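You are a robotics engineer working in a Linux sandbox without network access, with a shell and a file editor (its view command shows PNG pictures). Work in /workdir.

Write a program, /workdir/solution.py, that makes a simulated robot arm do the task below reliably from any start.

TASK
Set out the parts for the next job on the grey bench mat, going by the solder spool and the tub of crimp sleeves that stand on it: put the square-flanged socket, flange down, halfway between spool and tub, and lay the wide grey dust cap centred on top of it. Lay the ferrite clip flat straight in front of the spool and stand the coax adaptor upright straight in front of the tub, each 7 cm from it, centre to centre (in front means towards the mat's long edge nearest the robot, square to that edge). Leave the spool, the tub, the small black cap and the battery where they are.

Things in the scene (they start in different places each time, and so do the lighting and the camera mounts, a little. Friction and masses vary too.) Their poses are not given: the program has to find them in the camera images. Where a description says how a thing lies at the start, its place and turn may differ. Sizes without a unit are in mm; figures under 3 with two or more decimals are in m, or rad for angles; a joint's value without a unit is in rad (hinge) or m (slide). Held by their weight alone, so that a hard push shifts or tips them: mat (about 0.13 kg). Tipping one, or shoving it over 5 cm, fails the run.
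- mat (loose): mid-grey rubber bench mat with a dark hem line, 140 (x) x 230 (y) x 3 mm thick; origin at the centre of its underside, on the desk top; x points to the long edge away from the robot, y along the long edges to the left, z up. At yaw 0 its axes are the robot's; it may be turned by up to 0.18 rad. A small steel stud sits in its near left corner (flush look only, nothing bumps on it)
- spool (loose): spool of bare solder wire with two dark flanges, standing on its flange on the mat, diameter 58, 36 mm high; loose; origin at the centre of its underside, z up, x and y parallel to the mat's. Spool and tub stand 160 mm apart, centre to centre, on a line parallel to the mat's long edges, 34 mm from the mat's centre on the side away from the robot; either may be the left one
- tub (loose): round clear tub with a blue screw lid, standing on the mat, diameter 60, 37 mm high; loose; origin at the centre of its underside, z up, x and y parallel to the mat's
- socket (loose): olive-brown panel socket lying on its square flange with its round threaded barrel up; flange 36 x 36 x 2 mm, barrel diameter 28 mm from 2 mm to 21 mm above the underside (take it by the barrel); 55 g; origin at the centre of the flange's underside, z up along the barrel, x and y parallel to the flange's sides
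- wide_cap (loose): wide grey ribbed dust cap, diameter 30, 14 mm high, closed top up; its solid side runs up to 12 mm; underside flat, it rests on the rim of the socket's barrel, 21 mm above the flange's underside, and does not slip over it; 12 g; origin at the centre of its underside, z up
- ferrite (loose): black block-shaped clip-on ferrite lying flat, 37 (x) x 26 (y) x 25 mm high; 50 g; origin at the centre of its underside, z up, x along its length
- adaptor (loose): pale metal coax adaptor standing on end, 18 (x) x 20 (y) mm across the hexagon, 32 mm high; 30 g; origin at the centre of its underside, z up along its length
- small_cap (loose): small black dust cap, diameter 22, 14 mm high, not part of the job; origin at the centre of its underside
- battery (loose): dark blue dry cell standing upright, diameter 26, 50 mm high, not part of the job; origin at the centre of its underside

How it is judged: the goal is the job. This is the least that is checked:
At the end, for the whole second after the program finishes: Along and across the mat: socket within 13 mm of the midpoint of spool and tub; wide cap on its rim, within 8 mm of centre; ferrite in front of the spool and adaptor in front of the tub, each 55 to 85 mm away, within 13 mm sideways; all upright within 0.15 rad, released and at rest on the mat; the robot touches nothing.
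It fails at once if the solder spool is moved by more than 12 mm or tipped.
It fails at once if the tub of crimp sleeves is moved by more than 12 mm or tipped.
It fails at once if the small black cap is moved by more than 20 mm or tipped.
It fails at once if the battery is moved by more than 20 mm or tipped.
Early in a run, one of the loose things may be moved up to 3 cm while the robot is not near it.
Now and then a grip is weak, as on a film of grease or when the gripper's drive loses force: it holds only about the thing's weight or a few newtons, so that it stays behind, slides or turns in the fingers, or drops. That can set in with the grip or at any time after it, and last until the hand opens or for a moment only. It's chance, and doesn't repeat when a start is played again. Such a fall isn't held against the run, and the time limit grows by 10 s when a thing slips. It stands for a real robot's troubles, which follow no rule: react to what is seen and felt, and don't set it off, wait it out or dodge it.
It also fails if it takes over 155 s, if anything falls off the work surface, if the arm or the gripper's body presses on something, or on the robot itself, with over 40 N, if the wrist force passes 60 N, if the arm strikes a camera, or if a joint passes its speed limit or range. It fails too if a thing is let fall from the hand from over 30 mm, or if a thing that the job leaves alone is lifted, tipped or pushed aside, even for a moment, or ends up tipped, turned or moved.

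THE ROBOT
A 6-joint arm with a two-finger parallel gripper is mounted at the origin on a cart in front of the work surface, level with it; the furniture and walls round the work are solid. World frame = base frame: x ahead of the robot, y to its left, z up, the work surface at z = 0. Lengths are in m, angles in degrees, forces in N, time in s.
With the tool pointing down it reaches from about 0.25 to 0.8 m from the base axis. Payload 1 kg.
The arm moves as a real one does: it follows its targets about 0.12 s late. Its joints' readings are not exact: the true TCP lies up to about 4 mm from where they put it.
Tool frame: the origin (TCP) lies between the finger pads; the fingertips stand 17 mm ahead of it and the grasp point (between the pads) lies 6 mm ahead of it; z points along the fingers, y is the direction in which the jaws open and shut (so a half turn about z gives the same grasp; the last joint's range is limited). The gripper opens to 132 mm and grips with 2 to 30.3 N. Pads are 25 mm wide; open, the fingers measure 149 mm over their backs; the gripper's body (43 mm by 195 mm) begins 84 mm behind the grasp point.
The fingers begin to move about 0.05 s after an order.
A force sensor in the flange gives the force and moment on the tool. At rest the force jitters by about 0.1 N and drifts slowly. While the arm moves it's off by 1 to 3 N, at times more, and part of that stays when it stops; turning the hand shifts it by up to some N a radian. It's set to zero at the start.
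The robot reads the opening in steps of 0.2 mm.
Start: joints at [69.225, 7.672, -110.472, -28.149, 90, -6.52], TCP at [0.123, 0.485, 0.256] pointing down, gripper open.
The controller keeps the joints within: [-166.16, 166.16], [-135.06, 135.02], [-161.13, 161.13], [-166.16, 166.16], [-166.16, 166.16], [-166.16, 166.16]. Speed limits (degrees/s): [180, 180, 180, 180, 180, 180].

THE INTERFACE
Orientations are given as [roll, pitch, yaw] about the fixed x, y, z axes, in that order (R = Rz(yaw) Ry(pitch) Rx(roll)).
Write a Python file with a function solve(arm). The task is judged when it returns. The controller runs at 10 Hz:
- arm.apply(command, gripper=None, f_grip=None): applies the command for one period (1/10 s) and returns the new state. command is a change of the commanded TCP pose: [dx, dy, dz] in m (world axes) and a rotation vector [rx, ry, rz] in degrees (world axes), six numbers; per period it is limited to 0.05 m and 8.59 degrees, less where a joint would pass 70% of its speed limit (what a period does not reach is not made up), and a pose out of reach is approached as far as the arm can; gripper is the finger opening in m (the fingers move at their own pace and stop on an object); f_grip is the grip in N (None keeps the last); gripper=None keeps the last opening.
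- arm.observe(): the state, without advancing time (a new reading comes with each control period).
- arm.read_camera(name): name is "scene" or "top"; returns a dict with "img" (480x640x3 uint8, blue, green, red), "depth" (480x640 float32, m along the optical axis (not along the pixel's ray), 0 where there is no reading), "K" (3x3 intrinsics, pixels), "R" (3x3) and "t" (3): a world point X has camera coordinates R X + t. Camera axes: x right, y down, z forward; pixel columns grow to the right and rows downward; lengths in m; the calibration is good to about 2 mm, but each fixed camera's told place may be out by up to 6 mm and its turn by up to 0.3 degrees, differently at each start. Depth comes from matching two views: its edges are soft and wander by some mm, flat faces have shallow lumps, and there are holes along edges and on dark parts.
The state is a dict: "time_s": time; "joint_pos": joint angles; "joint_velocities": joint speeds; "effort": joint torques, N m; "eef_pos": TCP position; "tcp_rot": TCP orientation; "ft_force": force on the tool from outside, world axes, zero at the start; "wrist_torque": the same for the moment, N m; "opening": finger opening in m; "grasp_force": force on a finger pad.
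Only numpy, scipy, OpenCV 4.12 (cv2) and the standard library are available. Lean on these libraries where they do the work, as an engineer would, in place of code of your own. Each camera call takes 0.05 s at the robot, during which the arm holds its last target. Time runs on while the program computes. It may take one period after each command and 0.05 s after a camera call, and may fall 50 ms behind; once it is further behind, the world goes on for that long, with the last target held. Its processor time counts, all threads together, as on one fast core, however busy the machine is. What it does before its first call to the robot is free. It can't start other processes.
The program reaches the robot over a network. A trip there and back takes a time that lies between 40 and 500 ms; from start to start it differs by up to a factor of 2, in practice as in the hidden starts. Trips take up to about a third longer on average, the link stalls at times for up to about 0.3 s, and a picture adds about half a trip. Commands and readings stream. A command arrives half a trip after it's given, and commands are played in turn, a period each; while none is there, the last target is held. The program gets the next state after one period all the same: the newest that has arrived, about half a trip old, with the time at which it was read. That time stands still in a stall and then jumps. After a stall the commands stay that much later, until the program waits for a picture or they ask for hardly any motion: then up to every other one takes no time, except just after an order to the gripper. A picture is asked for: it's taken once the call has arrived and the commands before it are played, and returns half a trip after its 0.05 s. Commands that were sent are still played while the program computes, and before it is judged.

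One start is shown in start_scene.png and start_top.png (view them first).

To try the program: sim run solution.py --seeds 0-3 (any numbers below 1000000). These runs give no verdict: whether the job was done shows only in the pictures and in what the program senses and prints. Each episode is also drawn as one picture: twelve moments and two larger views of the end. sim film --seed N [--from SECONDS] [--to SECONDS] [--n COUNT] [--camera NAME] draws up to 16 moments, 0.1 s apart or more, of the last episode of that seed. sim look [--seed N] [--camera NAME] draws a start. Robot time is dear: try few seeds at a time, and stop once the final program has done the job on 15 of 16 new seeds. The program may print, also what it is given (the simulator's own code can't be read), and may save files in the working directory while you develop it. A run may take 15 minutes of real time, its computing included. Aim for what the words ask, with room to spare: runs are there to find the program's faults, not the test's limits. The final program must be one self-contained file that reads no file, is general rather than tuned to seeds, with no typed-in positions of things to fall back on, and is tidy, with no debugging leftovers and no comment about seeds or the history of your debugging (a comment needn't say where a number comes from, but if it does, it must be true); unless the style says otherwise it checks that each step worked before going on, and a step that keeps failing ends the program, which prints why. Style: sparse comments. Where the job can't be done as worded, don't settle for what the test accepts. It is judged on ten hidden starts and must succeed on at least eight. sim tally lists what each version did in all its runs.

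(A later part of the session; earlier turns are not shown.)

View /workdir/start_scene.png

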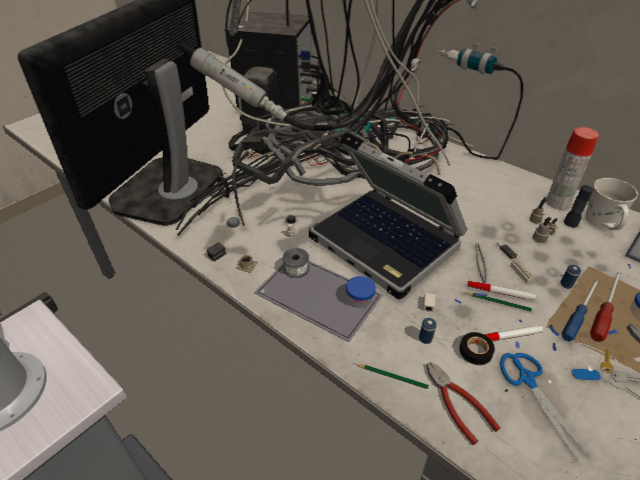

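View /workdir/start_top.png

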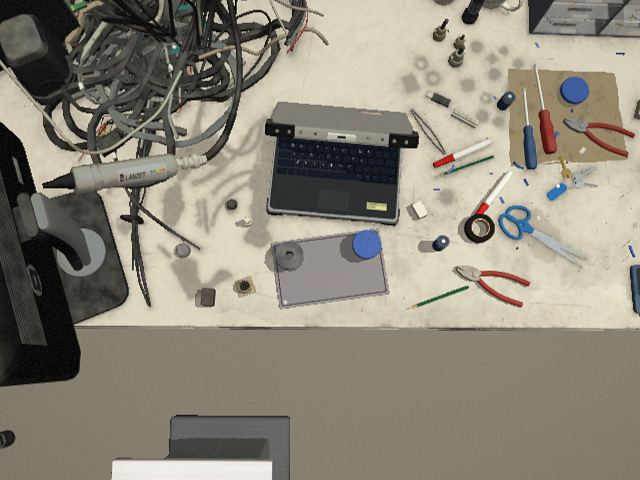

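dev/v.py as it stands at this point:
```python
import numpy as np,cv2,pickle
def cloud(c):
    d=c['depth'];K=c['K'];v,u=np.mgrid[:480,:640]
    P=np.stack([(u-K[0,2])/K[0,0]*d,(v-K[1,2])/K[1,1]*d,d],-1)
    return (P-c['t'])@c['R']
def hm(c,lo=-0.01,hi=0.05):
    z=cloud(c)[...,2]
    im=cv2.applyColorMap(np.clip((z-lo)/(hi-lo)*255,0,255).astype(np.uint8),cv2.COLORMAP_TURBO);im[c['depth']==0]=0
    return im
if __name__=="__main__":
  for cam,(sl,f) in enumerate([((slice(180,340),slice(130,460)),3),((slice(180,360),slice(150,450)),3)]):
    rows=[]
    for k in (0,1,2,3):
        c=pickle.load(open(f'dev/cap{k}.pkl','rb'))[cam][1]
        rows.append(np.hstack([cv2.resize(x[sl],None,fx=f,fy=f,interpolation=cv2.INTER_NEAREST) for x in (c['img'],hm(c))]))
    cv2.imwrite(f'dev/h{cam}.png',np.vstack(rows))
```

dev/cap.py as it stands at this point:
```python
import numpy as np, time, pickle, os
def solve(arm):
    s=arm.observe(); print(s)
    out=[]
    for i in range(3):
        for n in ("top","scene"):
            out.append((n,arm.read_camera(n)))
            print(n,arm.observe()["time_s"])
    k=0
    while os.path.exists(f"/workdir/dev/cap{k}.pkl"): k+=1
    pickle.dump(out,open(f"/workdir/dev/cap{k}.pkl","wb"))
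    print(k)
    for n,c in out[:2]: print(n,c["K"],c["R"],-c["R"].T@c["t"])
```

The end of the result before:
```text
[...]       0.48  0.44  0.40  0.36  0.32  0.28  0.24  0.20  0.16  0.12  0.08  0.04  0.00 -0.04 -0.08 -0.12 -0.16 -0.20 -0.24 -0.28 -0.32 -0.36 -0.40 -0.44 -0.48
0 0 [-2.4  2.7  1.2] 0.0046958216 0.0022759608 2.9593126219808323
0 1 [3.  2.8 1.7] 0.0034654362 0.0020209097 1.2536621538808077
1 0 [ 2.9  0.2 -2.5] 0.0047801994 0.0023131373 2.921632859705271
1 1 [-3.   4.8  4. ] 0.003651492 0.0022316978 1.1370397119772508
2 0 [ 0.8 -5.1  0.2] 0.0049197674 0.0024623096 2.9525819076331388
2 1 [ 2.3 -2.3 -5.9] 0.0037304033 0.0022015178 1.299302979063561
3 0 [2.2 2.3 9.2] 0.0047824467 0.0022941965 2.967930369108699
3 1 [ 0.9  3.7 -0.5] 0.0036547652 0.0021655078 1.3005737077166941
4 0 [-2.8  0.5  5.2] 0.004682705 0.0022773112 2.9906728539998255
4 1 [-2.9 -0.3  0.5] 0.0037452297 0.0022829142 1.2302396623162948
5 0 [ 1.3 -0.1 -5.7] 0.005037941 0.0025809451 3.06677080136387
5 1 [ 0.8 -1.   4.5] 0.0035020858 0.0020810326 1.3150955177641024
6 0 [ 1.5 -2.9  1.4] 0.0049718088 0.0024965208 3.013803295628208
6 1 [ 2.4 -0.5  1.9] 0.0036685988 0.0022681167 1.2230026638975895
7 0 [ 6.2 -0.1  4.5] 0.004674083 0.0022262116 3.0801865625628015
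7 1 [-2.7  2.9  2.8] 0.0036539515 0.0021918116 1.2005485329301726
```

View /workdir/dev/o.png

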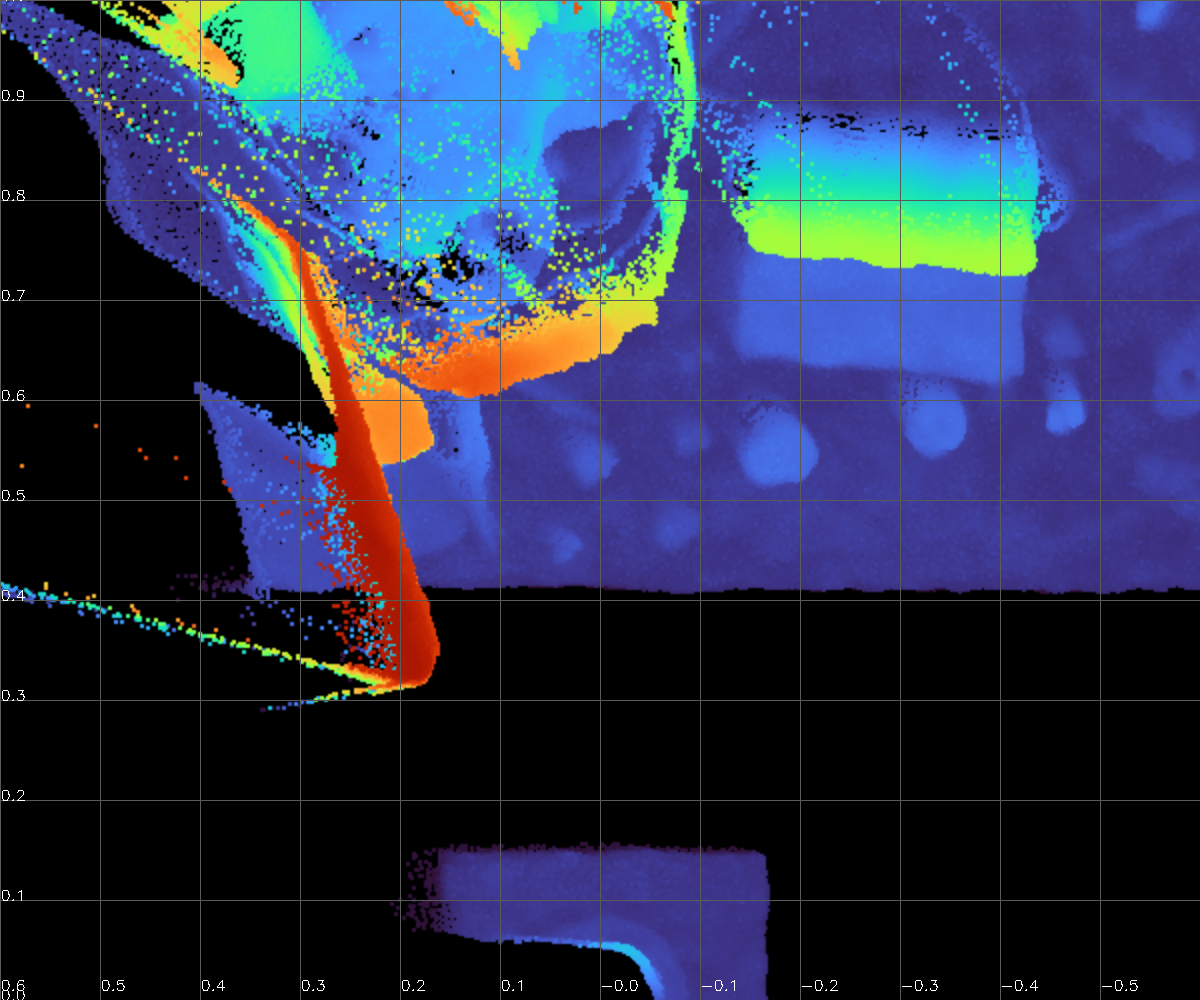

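```bash
cd /workdir; cat > dev/ex.py <<'E'
import numpy as np, pickle
from scipy.spatial.transform import Rotation as Ro
def rot(yaw,tilt=0): return Ro.from_euler('z',yaw,degrees=True)*Ro.from_euler('y',tilt,degrees=True)*Ro.from_euler('x',180,degrees=True)
def solve(arm):
    log=[];pics=[]
    s=arm.observe();st={'p':s['eef_pos'].copy(),'R':Ro.from_euler('xyz',s['tcp_rot'],degrees=True)}
    def step(p,R,**k):
        s=arm.apply(np.r_[p-st['p'],(R*st['R'].inv()).as_rotvec(degrees=True)],**k);st['p']=np.array(p);st['R']=R
        log.append((s,st['p'],R.as_quat()));return s
    def go(p,R,v=.25,**k):
        p=np.array(p,float);p0,R0=st['p'],st['R'];r=(R*R0.inv()).as_rotvec()
        n=int(max(np.linalg.norm(p-p0)/v,np.linalg.norm(r)/1.0)*15)+2
        for i in range(1,n+1):
            u=i/n;u=u*u*(3-2*u);step(p0+(p-p0)*u,Ro.from_rotvec(r*u)*R0,**k)
    def wait(n,**k):
        for _ in range(n): s=step(st['p'],st['R'],**k)
        return s
    def snap():
        s=wait(5);pics.append((s,arm.read_camera('top'),arm.read_camera('scene')))
        print(round(s['time_s'],1),np.round(s['eef_pos']-st['p'],4),np.round(s['tcp_rot'],2),np.round(s['joint_pos'],1),np.round(s['ft_force'],2),s['opening'])
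    pol=lambda r,a,z:np.array([r*np.cos(np.radians(a)),r*np.sin(np.radians(a)),z])
    go(pol(.28,75.7,.3),rot(75.7))
    for u in np.linspace(0,1,22)[1:]:
        a=75.7-(75.7+20)*u*u*(3-2*u);step(pol(.28,a,.3),rot(a))
    snap()
    go([.46,-.26,.08],rot(0));snap()
    wait(12,gripper=0.0,f_grip=10);snap()
    go([.46,-.26,.08],rot(-90),gripper=.06);snap()
    go([.46,-.26,.08],rot(45),gripper=.132);snap()
    go([.47,-.05,.08],rot(45));snap()
    go([.47,-.05,.08],rot(90),gripper=.06);snap()
    go([.47,-.25,.08],rot(0,-35));snap()
    go([.33,-.3,.15],rot(-40));snap()
    pickle.dump((log,pics),open('/workdir/dev/ex.pkl','wb'))
E
sim run dev/ex.py --seeds 1; python -c "
import pickle,cv2,numpy as np
log,p=pickle.load(open('dev/ex.pkl','rb'))
for k in (1,2):
  im=[x[k]['img'] for x in p]
  cv2.imwrite(f'dev/e{k}.png',np.vstack([np.hstack(im[i:i+3]) for i in (0,3,6)]))
for s,c,q in log[60:100]: print(round(s['time_s'],2),np.round(c,3),np.round(s['eef_pos'],4),np.round(s['ft_force'],2),round(s['opening'],4),round(s['grasp_force'],2))
"
```

View /workdir/dev/e1.png

View /workdir/dev/e2.png

```text
seed 1: ran (29.57 s)
  peaks (forces smoothed over 0.04 s; joint_speed as a share of its limit): {'wrist_N': 0.89, 'joint_speed': 0.38}
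  printed:
    4.1 [0.     0.0001 0.0003] [ 1.7999e+02 -6.0000e-02 -1.9990e+01] [ -31.7  -35.4 -133.7   -8.4   90.   -11.7] [-7.24  2.29 -0.21] 0.131712
    7.2 [-0.0001  0.0004  0.0007] [ 1.7999e+02 -8.0000e-02  0.0000e+00] [ -35.6   31.8 -115.8  -57.7   90.   -35.6] [-6.15  0.48 -0.39] 0.131712
    9.3 [0.0001 0.0002 0.0005] [ 1.7999e+02 -8.0000e-02 -0.0000e+00] [ -35.6   31.9 -115.8  -57.7   90.   -35.6] [-6.48  0.42  0.07] 0.000384
    12.7 [ 0.0002 -0.0003  0.0007] [-1.7994e+02 -1.1000e-01 -9.0040e+01] [ -35.6   31.9 -115.7  -57.7   89.9   54.4] [-7.3   7.64  0.37] 0.059904
    17.3 [0.0001 0.0003 0.0004] [ 1.7999e+02 -7.0000e-02  4.5020e+01] [ -35.6   31.9 -115.7  -57.7   90.1  -80.7] [-2.56 -0.88 -0.06] 0.131712
    19.6 [0.0001 0.0004 0.0005] [-1.800e+02 -9.000e-02  4.501e+01] [ -13.    26.8 -126.4  -63.3   90.1  -58. ] [-2.07 -1.33 -0.26] 0.131712
    21.8 [0.     0.0004 0.0006] [ 1.7995e+02 -7.0000e-02  9.0010e+01] [ -13.    26.8 -126.4  -63.2   90.1 -103. ] [1.32 0.66 0.37] 0.060096000000000004
    25.3 [-0.0002  0.0001  0.0006] [-1.800e+02 -3.507e+01 -3.000e-02] [ -42.6   46.3 -128.5 -112.2  112.9  -36.9] [-7.36  0.44 -2.38] 0.060096000000000004
    27.7 [-0.0002  0.0009 -0.0005] [-1.7997e+02  3.0000e-02 -3.9970e+01] [ -49.5   12.2 -128.7  -50.9   90.    -9.6] [-7.89  3.41 -0.14] 0.060096000000000004
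seed 1 drawn, picture: /workdir/pics/film_9_1.png
1 run
6.47 [ 0.455 -0.256  0.085] [ 0.4392 -0.2417  0.0991] [-6.11  0.27 -0.64] 0.1317 0.0
6.56 [ 0.459 -0.259  0.081] [ 0.4461 -0.2474  0.0914] [-6.06  0.78  0.04] 0.1317 0.0
6.66 [ 0.46 -0.26  0.08] [ 0.4519 -0.2522  0.085 ] [-6.62  0.05 -0.3 ] 0.1317 0.0
6.76 [ 0.46 -0.26  0.08] [ 0.4566 -0.2562  0.0814] [-6.06  0.03  0.25] 0.1317 0.0
6.87 [ 0.46 -0.26  0.08] [ 0.459  -0.2586  0.0802] [-5.82  0.7  -0.25] 0.1317 0.0
6.96 [ 0.46 -0.26  0.08] [ 0.4595 -0.2591  0.0803] [-6.29  0.87  0.2 ] 0.1317 0.0
7.06 [ 0.46 -0.26  0.08] [ 0.4597 -0.2594  0.0805] [-6.01  0.56 -0.09] 0.1317 0.0
7.16 [ 0.46 -0.26  0.08] [ 0.4599 -0.2596  0.0807] [-6.15  0.48 -0.39] 0.1317 0.0
7.67 [ 0.46 -0.26  0.08] [ 0.46   -0.2598  0.0804] [-6.46  0.25  0.1 ] 0.1317 0.0
7.77 [ 0.46 -0.26  0.08] [ 0.4601 -0.2598  0.0804] [-6.46  0.43  0.12] 0.1265 0.0
7.87 [ 0.46 -0.26  0.08] [ 0.4601 -0.2598  0.0804] [-6.4   0.33  0.32] 0.1056 0.0
7.97 [ 0.46 -0.26  0.08] [ 0.4601 -0.2598  0.0805] [-6.24  0.3  -0.01] 0.0797 0.0
8.07 [ 0.46 -0.26  0.08] [ 0.4601 -0.2598  0.0804] [-6.3   0.31  0.17] 0.0557 0.0
8.17 [ 0.46 -0.26  0.08] [ 0.4601 -0.2598  0.0805] [-6.43  0.43  0.1 ] 0.0334 0.0
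8.28 [ 0.46 -0.26  0.08] [ 0.4601 -0.2598  0.0805] [-6.65  0.31 -0.04] 0.0079 0.0
8.37 [ 0.46 -0.26  0.08] [ 0.4601 -0.2598  0.0805] [-6.62  0.28  0.36] 0.0012 0.0
8.47 [ 0.46 -0.26  0.08] [ 0.4601 -0.2598  0.0805] [-6.29  0.2   0.17] 0.0004 0.0
8.56 [ 0.46 -0.26  0.08] [ 0.4601 -0.2598  0.0805] [-6.44 -0.02  0.06] 0.0004 0.0
8.67 [ 0.46 -0.26  0.08] [ 0.4601 -0.2598  0.0805] [-6.61  0.5   0.24] 0.0004 0.0
8.77 [ 0.46 -0.26  0.08] [ 0.4601 -0.2598  0.0805] [-6.22  0.08  0.31] 0.0004 0.0
8.88 [ 0.46 -0.26  0.08] [ 0.4601 -0.2598  0.0805] [-6.42  0.29  0.25] 0.0004 0.0
8.97 [ 0.46 -0.26  0.08] [ 0.4601 -0.2598  0.0805] [-6.29  0.3   0.33] 0.0004 0.0
9.07 [ 0.46 -0.26  0.08] [ 0.4601 -0.2598  0.0805] [-6.65  0.56  0.14] 0.0004 0.0
9.18 [ 0.46 -0.26  0.08] [ 0.4601 -0.2598  0.0805] [-6.23  0.22  0.18] 0.0004 0.0
9.28 [ 0.46 -0.26  0.08] [ 0.4601 -0.2598  0.0805] [-6.48  0.42  0.07] 0.0004 0.0
9.77 [ 0.46 -0.26  0.08] [ 0.4601 -0.2598  0.0805] [-6.19  0.28  0.29] 0.0004 0.0
9.88 [ 0.46 -0.26  0.08] [ 0.4601 -0.2598  0.0805] [-6.42  0.56  0.32] 0.0071 0.0
9.97 [ 0.46 -0.26  0.08] [ 0.4601 -0.2598  0.0805] [-6.52  0.45 -0.2 ] 0.0286 0.0
10.07 [ 0.46 -0.26  0.08] [ 0.4601 -0.2598  0.0805] [-6.08  0.58 -0.1 ] 0.0503 0.0
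10.18 [ 0.46 -0.26  0.08] [ 0.4601 -0.2598  0.0805] [-6.2   0.75  0.43] 0.0589 0.0
10.28 [ 0.46 -0.26  0.08] [ 0.4601 -0.2598  0.0805] [-6.52  0.14 -0.02] 0.0599 0.0
10.38 [ 0.46 -0.26  0.08] [ 0.4601 -0.2598  0.0805] [-6.55  0.9   0.16] 0.0599 0.0
10.47 [ 0.46 -0.26  0.08] [ 0.4601 -0.2598  0.0805] [-6.78  1.17  0.02] 0.0599 0.0
10.57 [ 0.46 -0.26  0.08] [ 0.4601 -0.2598  0.0805] [-7.34  1.52 -0.66] 0.0599 0.0
10.67 [ 0.46 -0.26  0.08] [ 0.4601 -0.2598  0.0805] [-7.8   1.84  0.17] 0.0601 0.0
10.77 [ 0.46 -0.26  0.08] [ 0.4601 -0.2598  0.0805] [-8.06  2.23 -0.28] 0.0601 0.0
10.87 [ 0.46 -0.26  0.08] [ 0.4601 -0.2598  0.0805] [-8.55  2.7   0.05] 0.0601 0.0
10.97 [ 0.46 -0.26  0.08] [ 0.4601 -0.2598  0.0805] [-7.98  3.3   0.79] 0.0601 0.0
11.07 [ 0.46 -0.26  0.08] [ 0.4601 -0.2598  0.0805] [-8.7   3.49  0.72] 0.0601 0.0
11.18 [ 0.46 -0.26  0.08] [ 0.4601 -0.2598  0.0805] [-8.42  3.79  0.42] 0.0601 0.0
```

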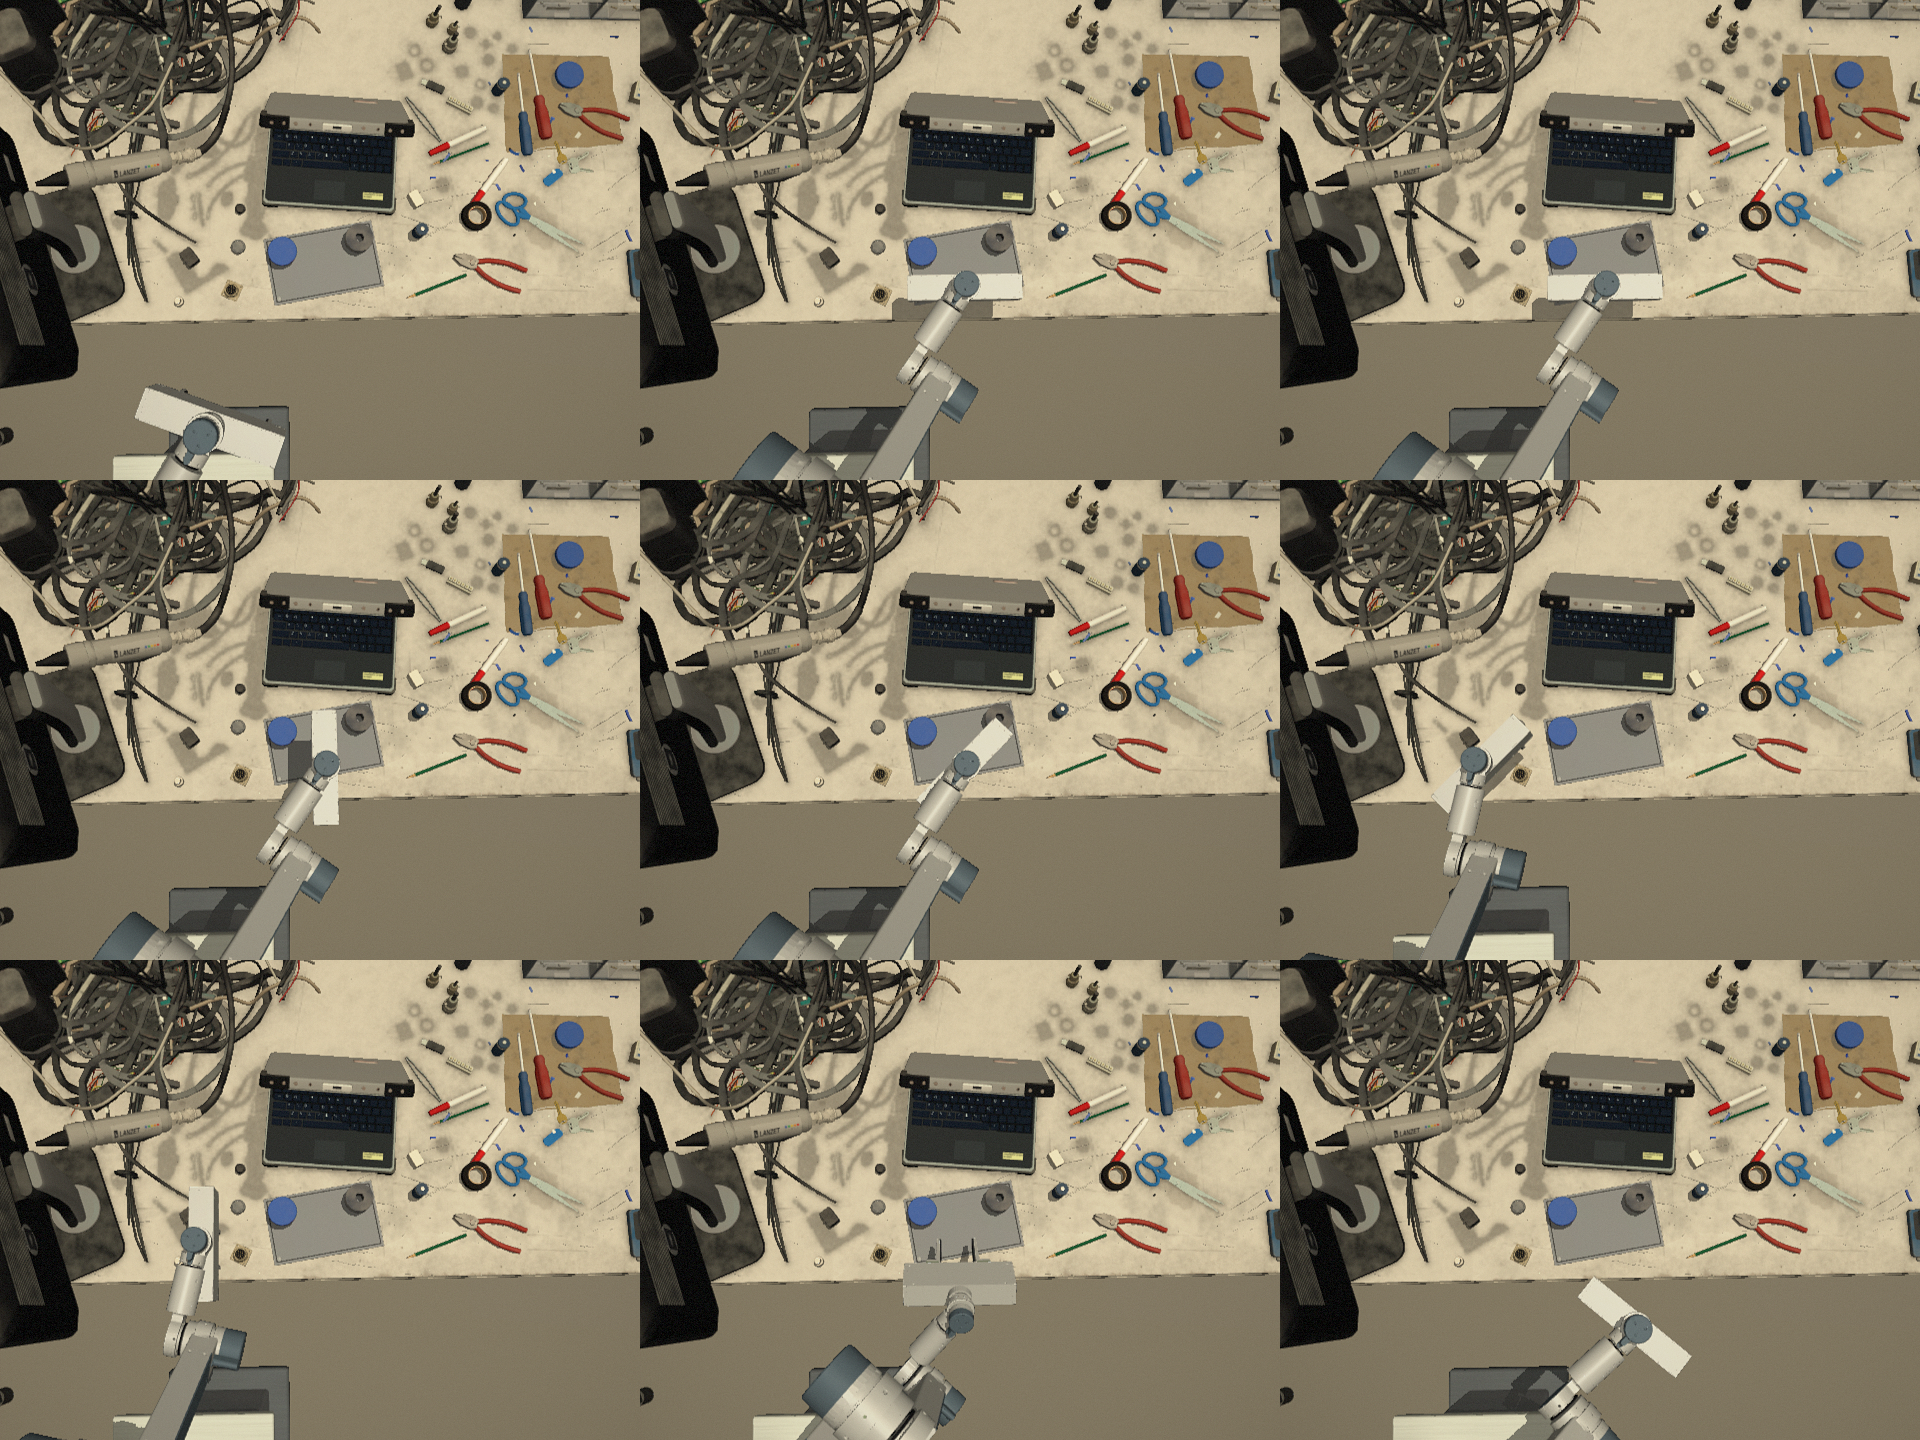

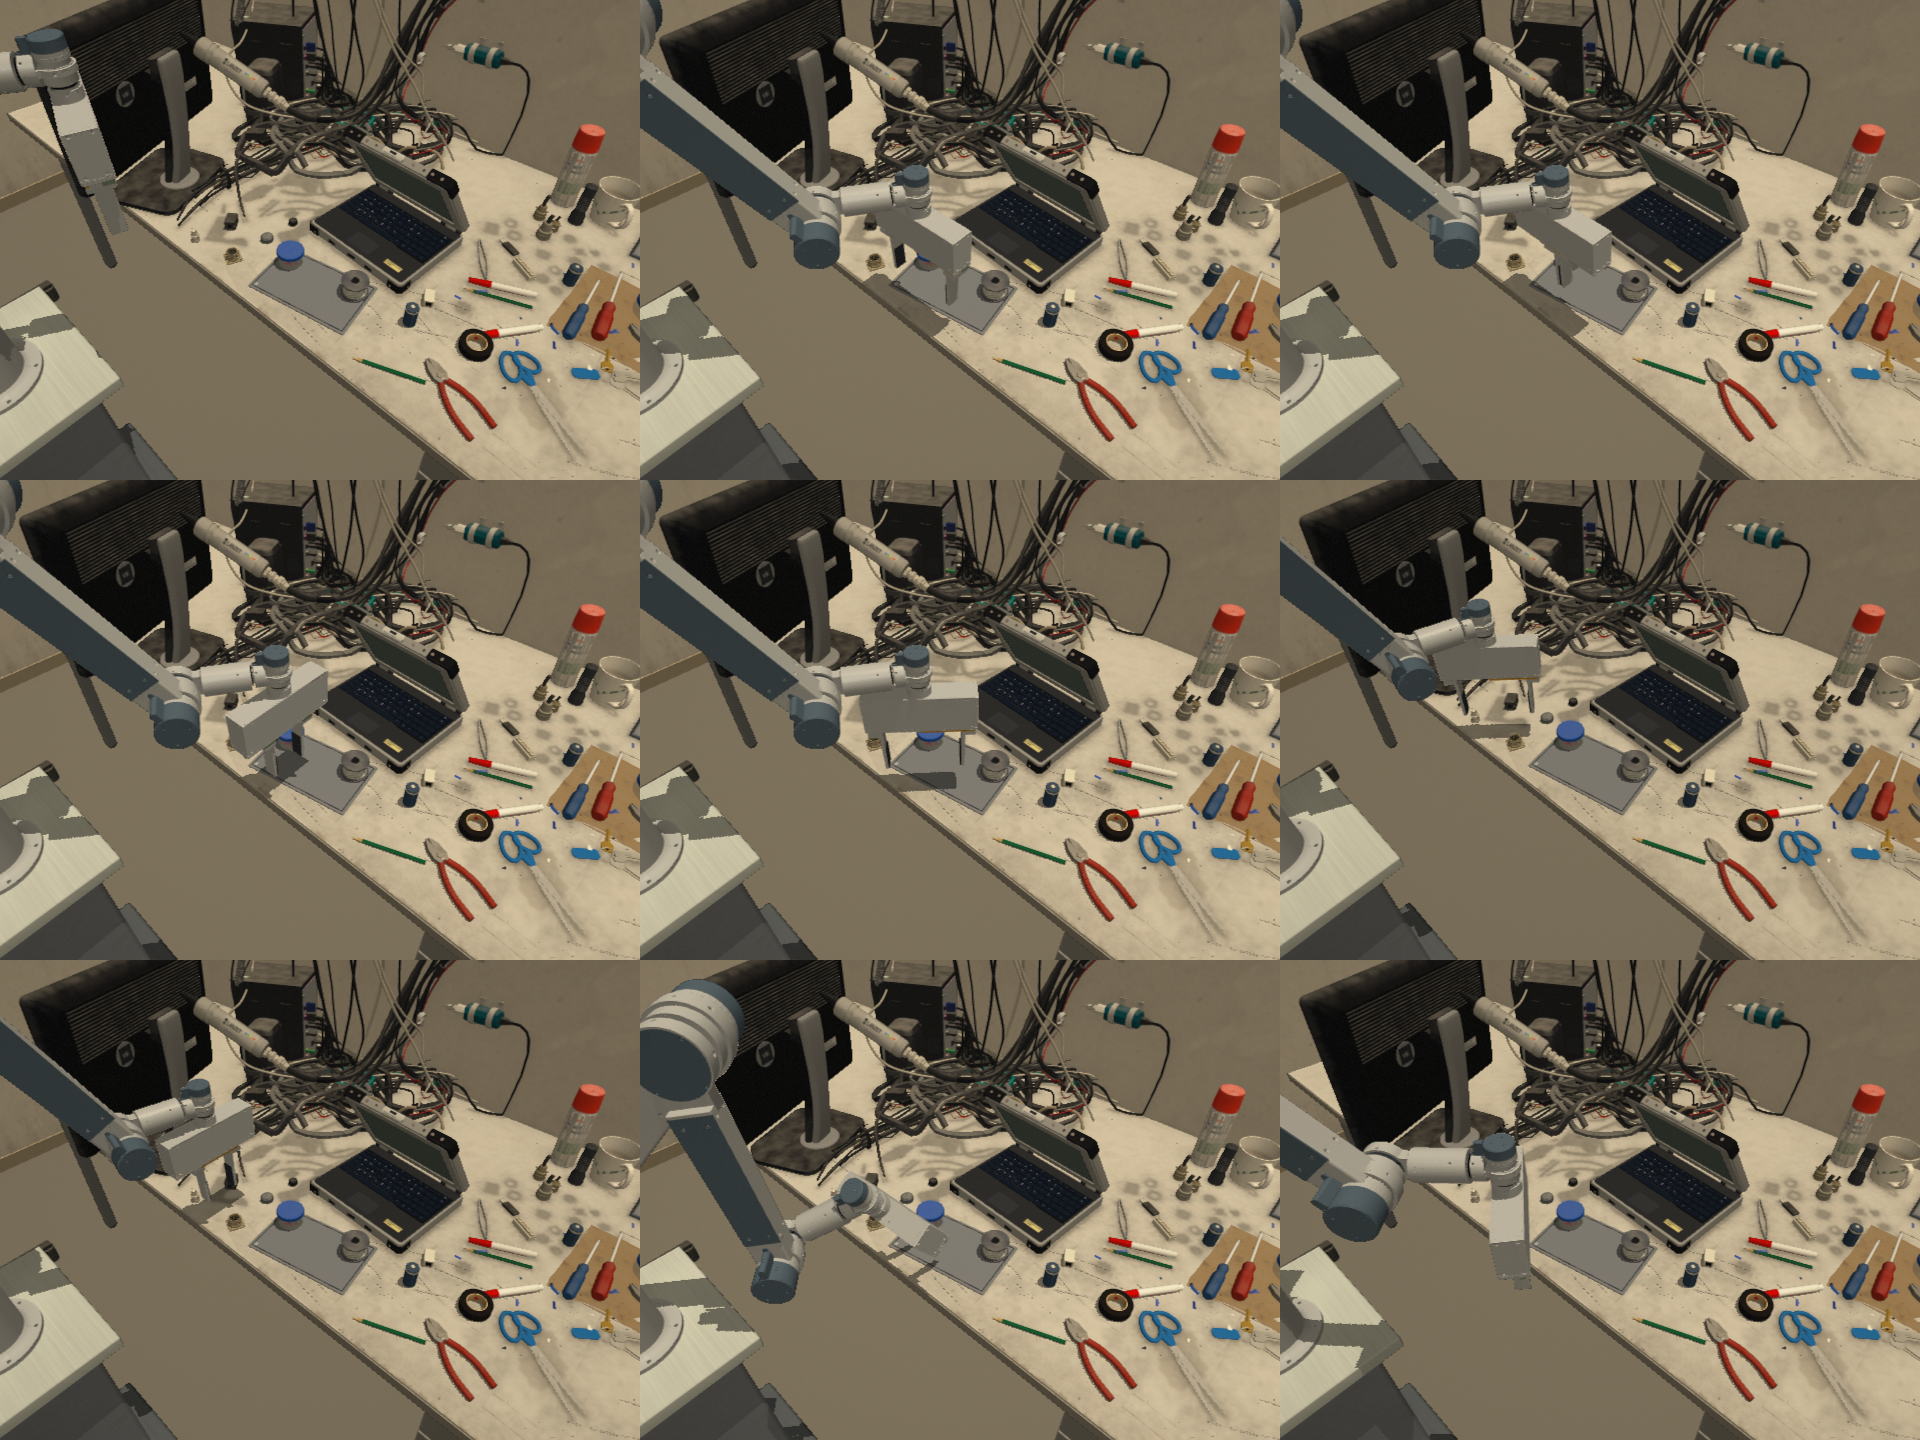

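```bash
cd /workdir; cat > dev/k.py <<'E'
import sys;sys.path.insert(0,'dev')
from v import *
from scipy.spatial.transform import Rotation as Ro
log,p=pickle.load(open('dev/ex.pkl','rb'))
q=np.radians([s['joint_pos'] for s,_,_ in log]);P=np.array([s['eef_pos'] for s,_,_ in log]);R=Ro.from_euler('xyz',[s['tcp_rot'] for s,_,_ in log],degrees=True).as_matrix()
A=[];b=[]
for qq,pp,RR in zip(q,P,R):
    e=np.array([np.cos(qq[0]),np.sin(qq[0]),0]);n=np.array([-e[1],e[0],0]);z=np.array([0,0,1.])
    d=lambda a:np.sin(a)*e+np.cos(a)*z
    A.append(np.c_[z,d(qq[1]),d(qq[1]-qq[2]),d(qq[1]-qq[2]+qq[3]),n,RR[:,2],e]);b.append(pp)
x,res,*_=np.linalg.lstsq(np.vstack(A),np.hstack(b),rcond=None);print(x,np.sqrt(res/len(b)))
for s,t,sc in p:
    Rt=Ro.from_euler('xyz',s['tcp_rot'],degrees=True).as_matrix()
    out=[]
    for c in (t,sc):
        L=(cloud(c)[c['depth']>0]-s['eef_pos'])@Rt
        m=(abs(L[:,0])<.012)&(abs(L[:,1])>.05)&(abs(L[:,1])<.085)&(L[:,2]<-.1)&(L[:,2]>-.19)
        m2=(np.hypot(L[:,0],L[:,1])<.012)&(L[:,2]<-.18)
        out+=[np.median(L[m,2]),np.median(L[m2,2])]
    print(np.round(out,4))
R_=lambda x,f:cv2.resize(x,None,fx=f,fy=f,interpolation=cv2.INTER_CUBIC)
cv2.imwrite('dev/z.png',np.vstack([np.hstack([R_(p[8][1]['img'][300:440,280:440],5),R_(p[0][1]['img'][340:480,130:290],5)]),np.hstack([R_(p[3][2]['img'][160:300,200:360],5),R_(p[4][2]['img'][160:300,200:360],5)])]))
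E
python dev/k.py 2>&1 | grep -v -i warn
cat > dev/z2.py <<'E'
import sys;sys.path.insert(0,'dev')
from v import *
rows=[]
for k in (0,4,5):
    c=pickle.load(open(f'dev/cap{k}.pkl','rb'))
    t=np.mean([x['img'] for n,x in c if n=='top'],0).astype(np.uint8);s=np.mean([x['img'] for n,x in c if n=='scene'],0).astype(np.uint8)
    R_=lambda x,f:cv2.resize(x,None,fx=f,fy=f,interpolation=cv2.INTER_NEAREST)
    rows.append(np.hstack([R_(t[225:315,165:280],8),R_(s[195:285,180:295],8)]))
cv2.imwrite('dev/z2.png',np.vstack(rows))
E
python dev/z2.py
```

View /workdir/dev/z.png

View /workdir/dev/z2.png

```text
[2.50780000e-01 3.62870000e-01 3.31330000e-01 1.56160000e-01
 5.67600000e-02 1.98600000e-01 4.39731787e-17] [2.15919246e-16]
[-0.1601 -0.2391 -0.1595 -0.2386]
[-0.1608 -0.2376 -0.1621 -0.2401]
[-0.1607 -0.2375 -0.1615 -0.2405]
[-0.1588 -0.2384 -0.1611 -0.2408]
[-0.1586 -0.2379 -0.1629 -0.2396]
[-0.1621 -0.2395 -0.1622 -0.2415]
[-0.1605 -0.2383 -0.1611 -0.2406]
[-0.1613 -0.2369 -0.1581 -0.2383]
[-0.1594 -0.2374 -0.1612 -0.2396]
```

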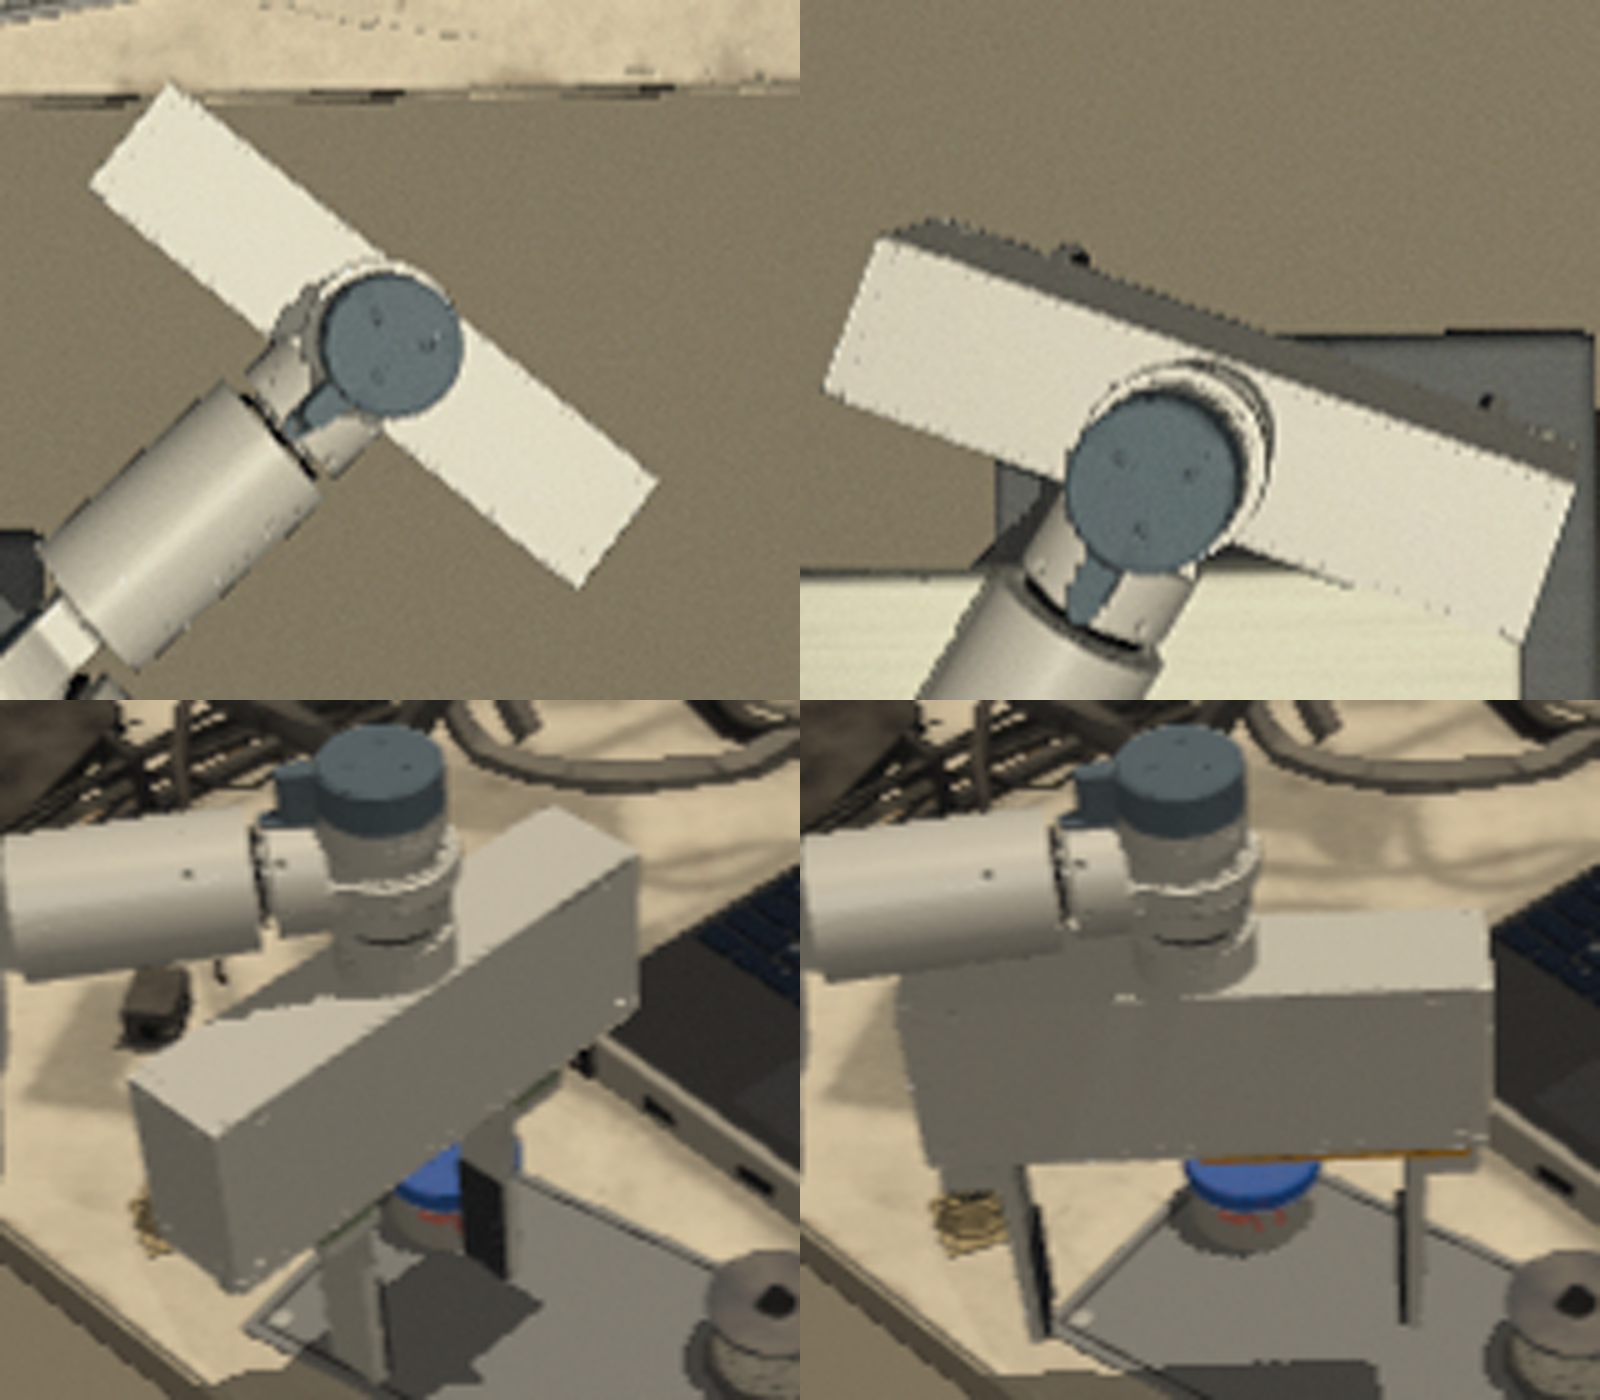

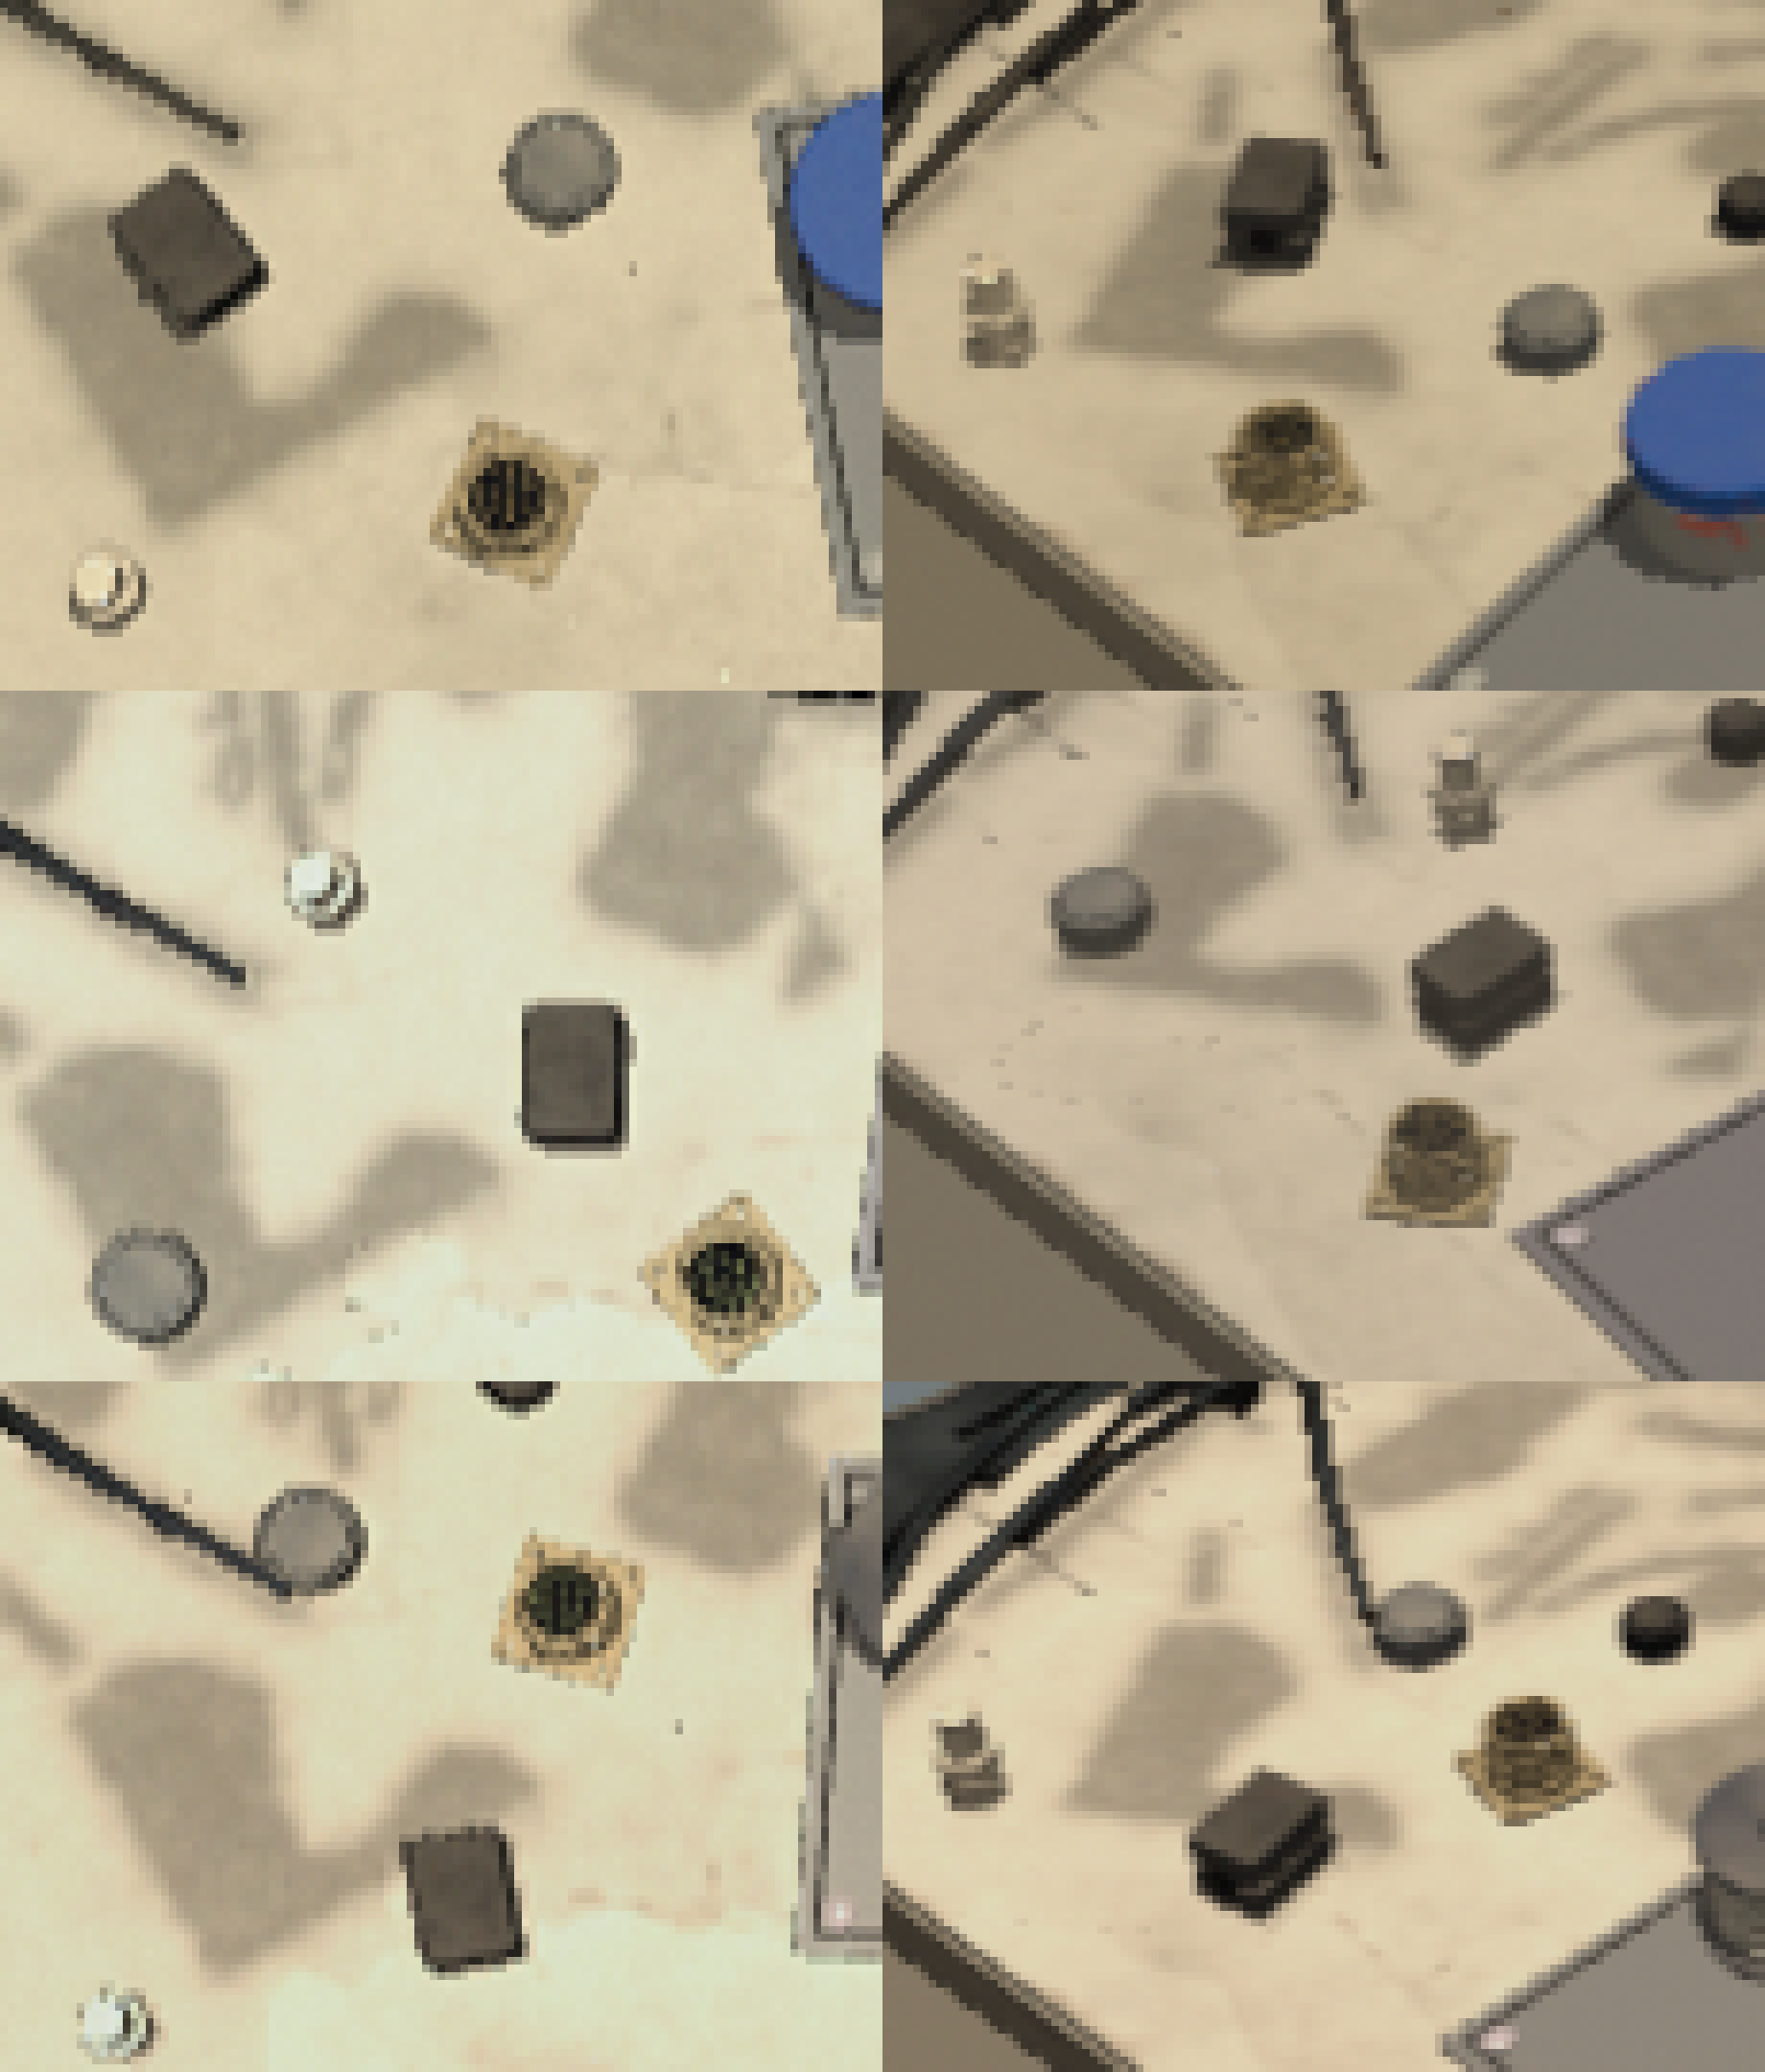

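```bash
cd /workdir; cat > dev/cap.py <<'E'
import numpy as np, pickle, hashlib
def solve(arm):
    out=[(n,arm.read_camera(n)) for i in range(3) for n in ("top","scene")]
    k=hashlib.md5(out[0][1]["t"].tobytes()).hexdigest()[:6]
    pickle.dump(out,open(f"/workdir/dev/c_{k}.pkl","wb")); print("ID",k)
E
sim run dev/cap.py --seeds 8-35 | grep -E "^seed|ID" | paste - - | awk '{gsub(":","",$2); print $2,$NF}' | while read s k; do mv dev/c_$k.pkl dev/cap$s.pkl; done
cd dev; mv cap0.pkl t; mv cap1.pkl cap0.pkl; mv t cap1.pkl; mv cap2.pkl t; mv cap3.pkl cap2.pkl; mv t cap3.pkl; ls
```

```text
cap.py
cap0.pkl
cap1.pkl
cap10.pkl
cap11.pkl
cap12.pkl
cap13.pkl
cap14.pkl
cap15.pkl
cap16.pkl
cap17.pkl
cap18.pkl
cap19.pkl
cap2.pkl
cap20.pkl
cap21.pkl
cap22.pkl
cap23.pkl
cap24.pkl
cap25.pkl
cap26.pkl
cap27.pkl
cap28.pkl
cap29.pkl
cap3.pkl
cap30.pkl
cap31.pkl
cap32.pkl
cap33.pkl
cap34.pkl
cap35.pkl
cap4.pkl
cap5.pkl
cap6.pkl
cap7.pkl
cap8.pkl
cap9.pkl
e1.png
e2.png
ex.pkl
ex.py
h0.png
h1.png
k.py
m.png
ms.png
mt.png
o.png
o.py
v.py
z.png
z2.png
z2.py
```

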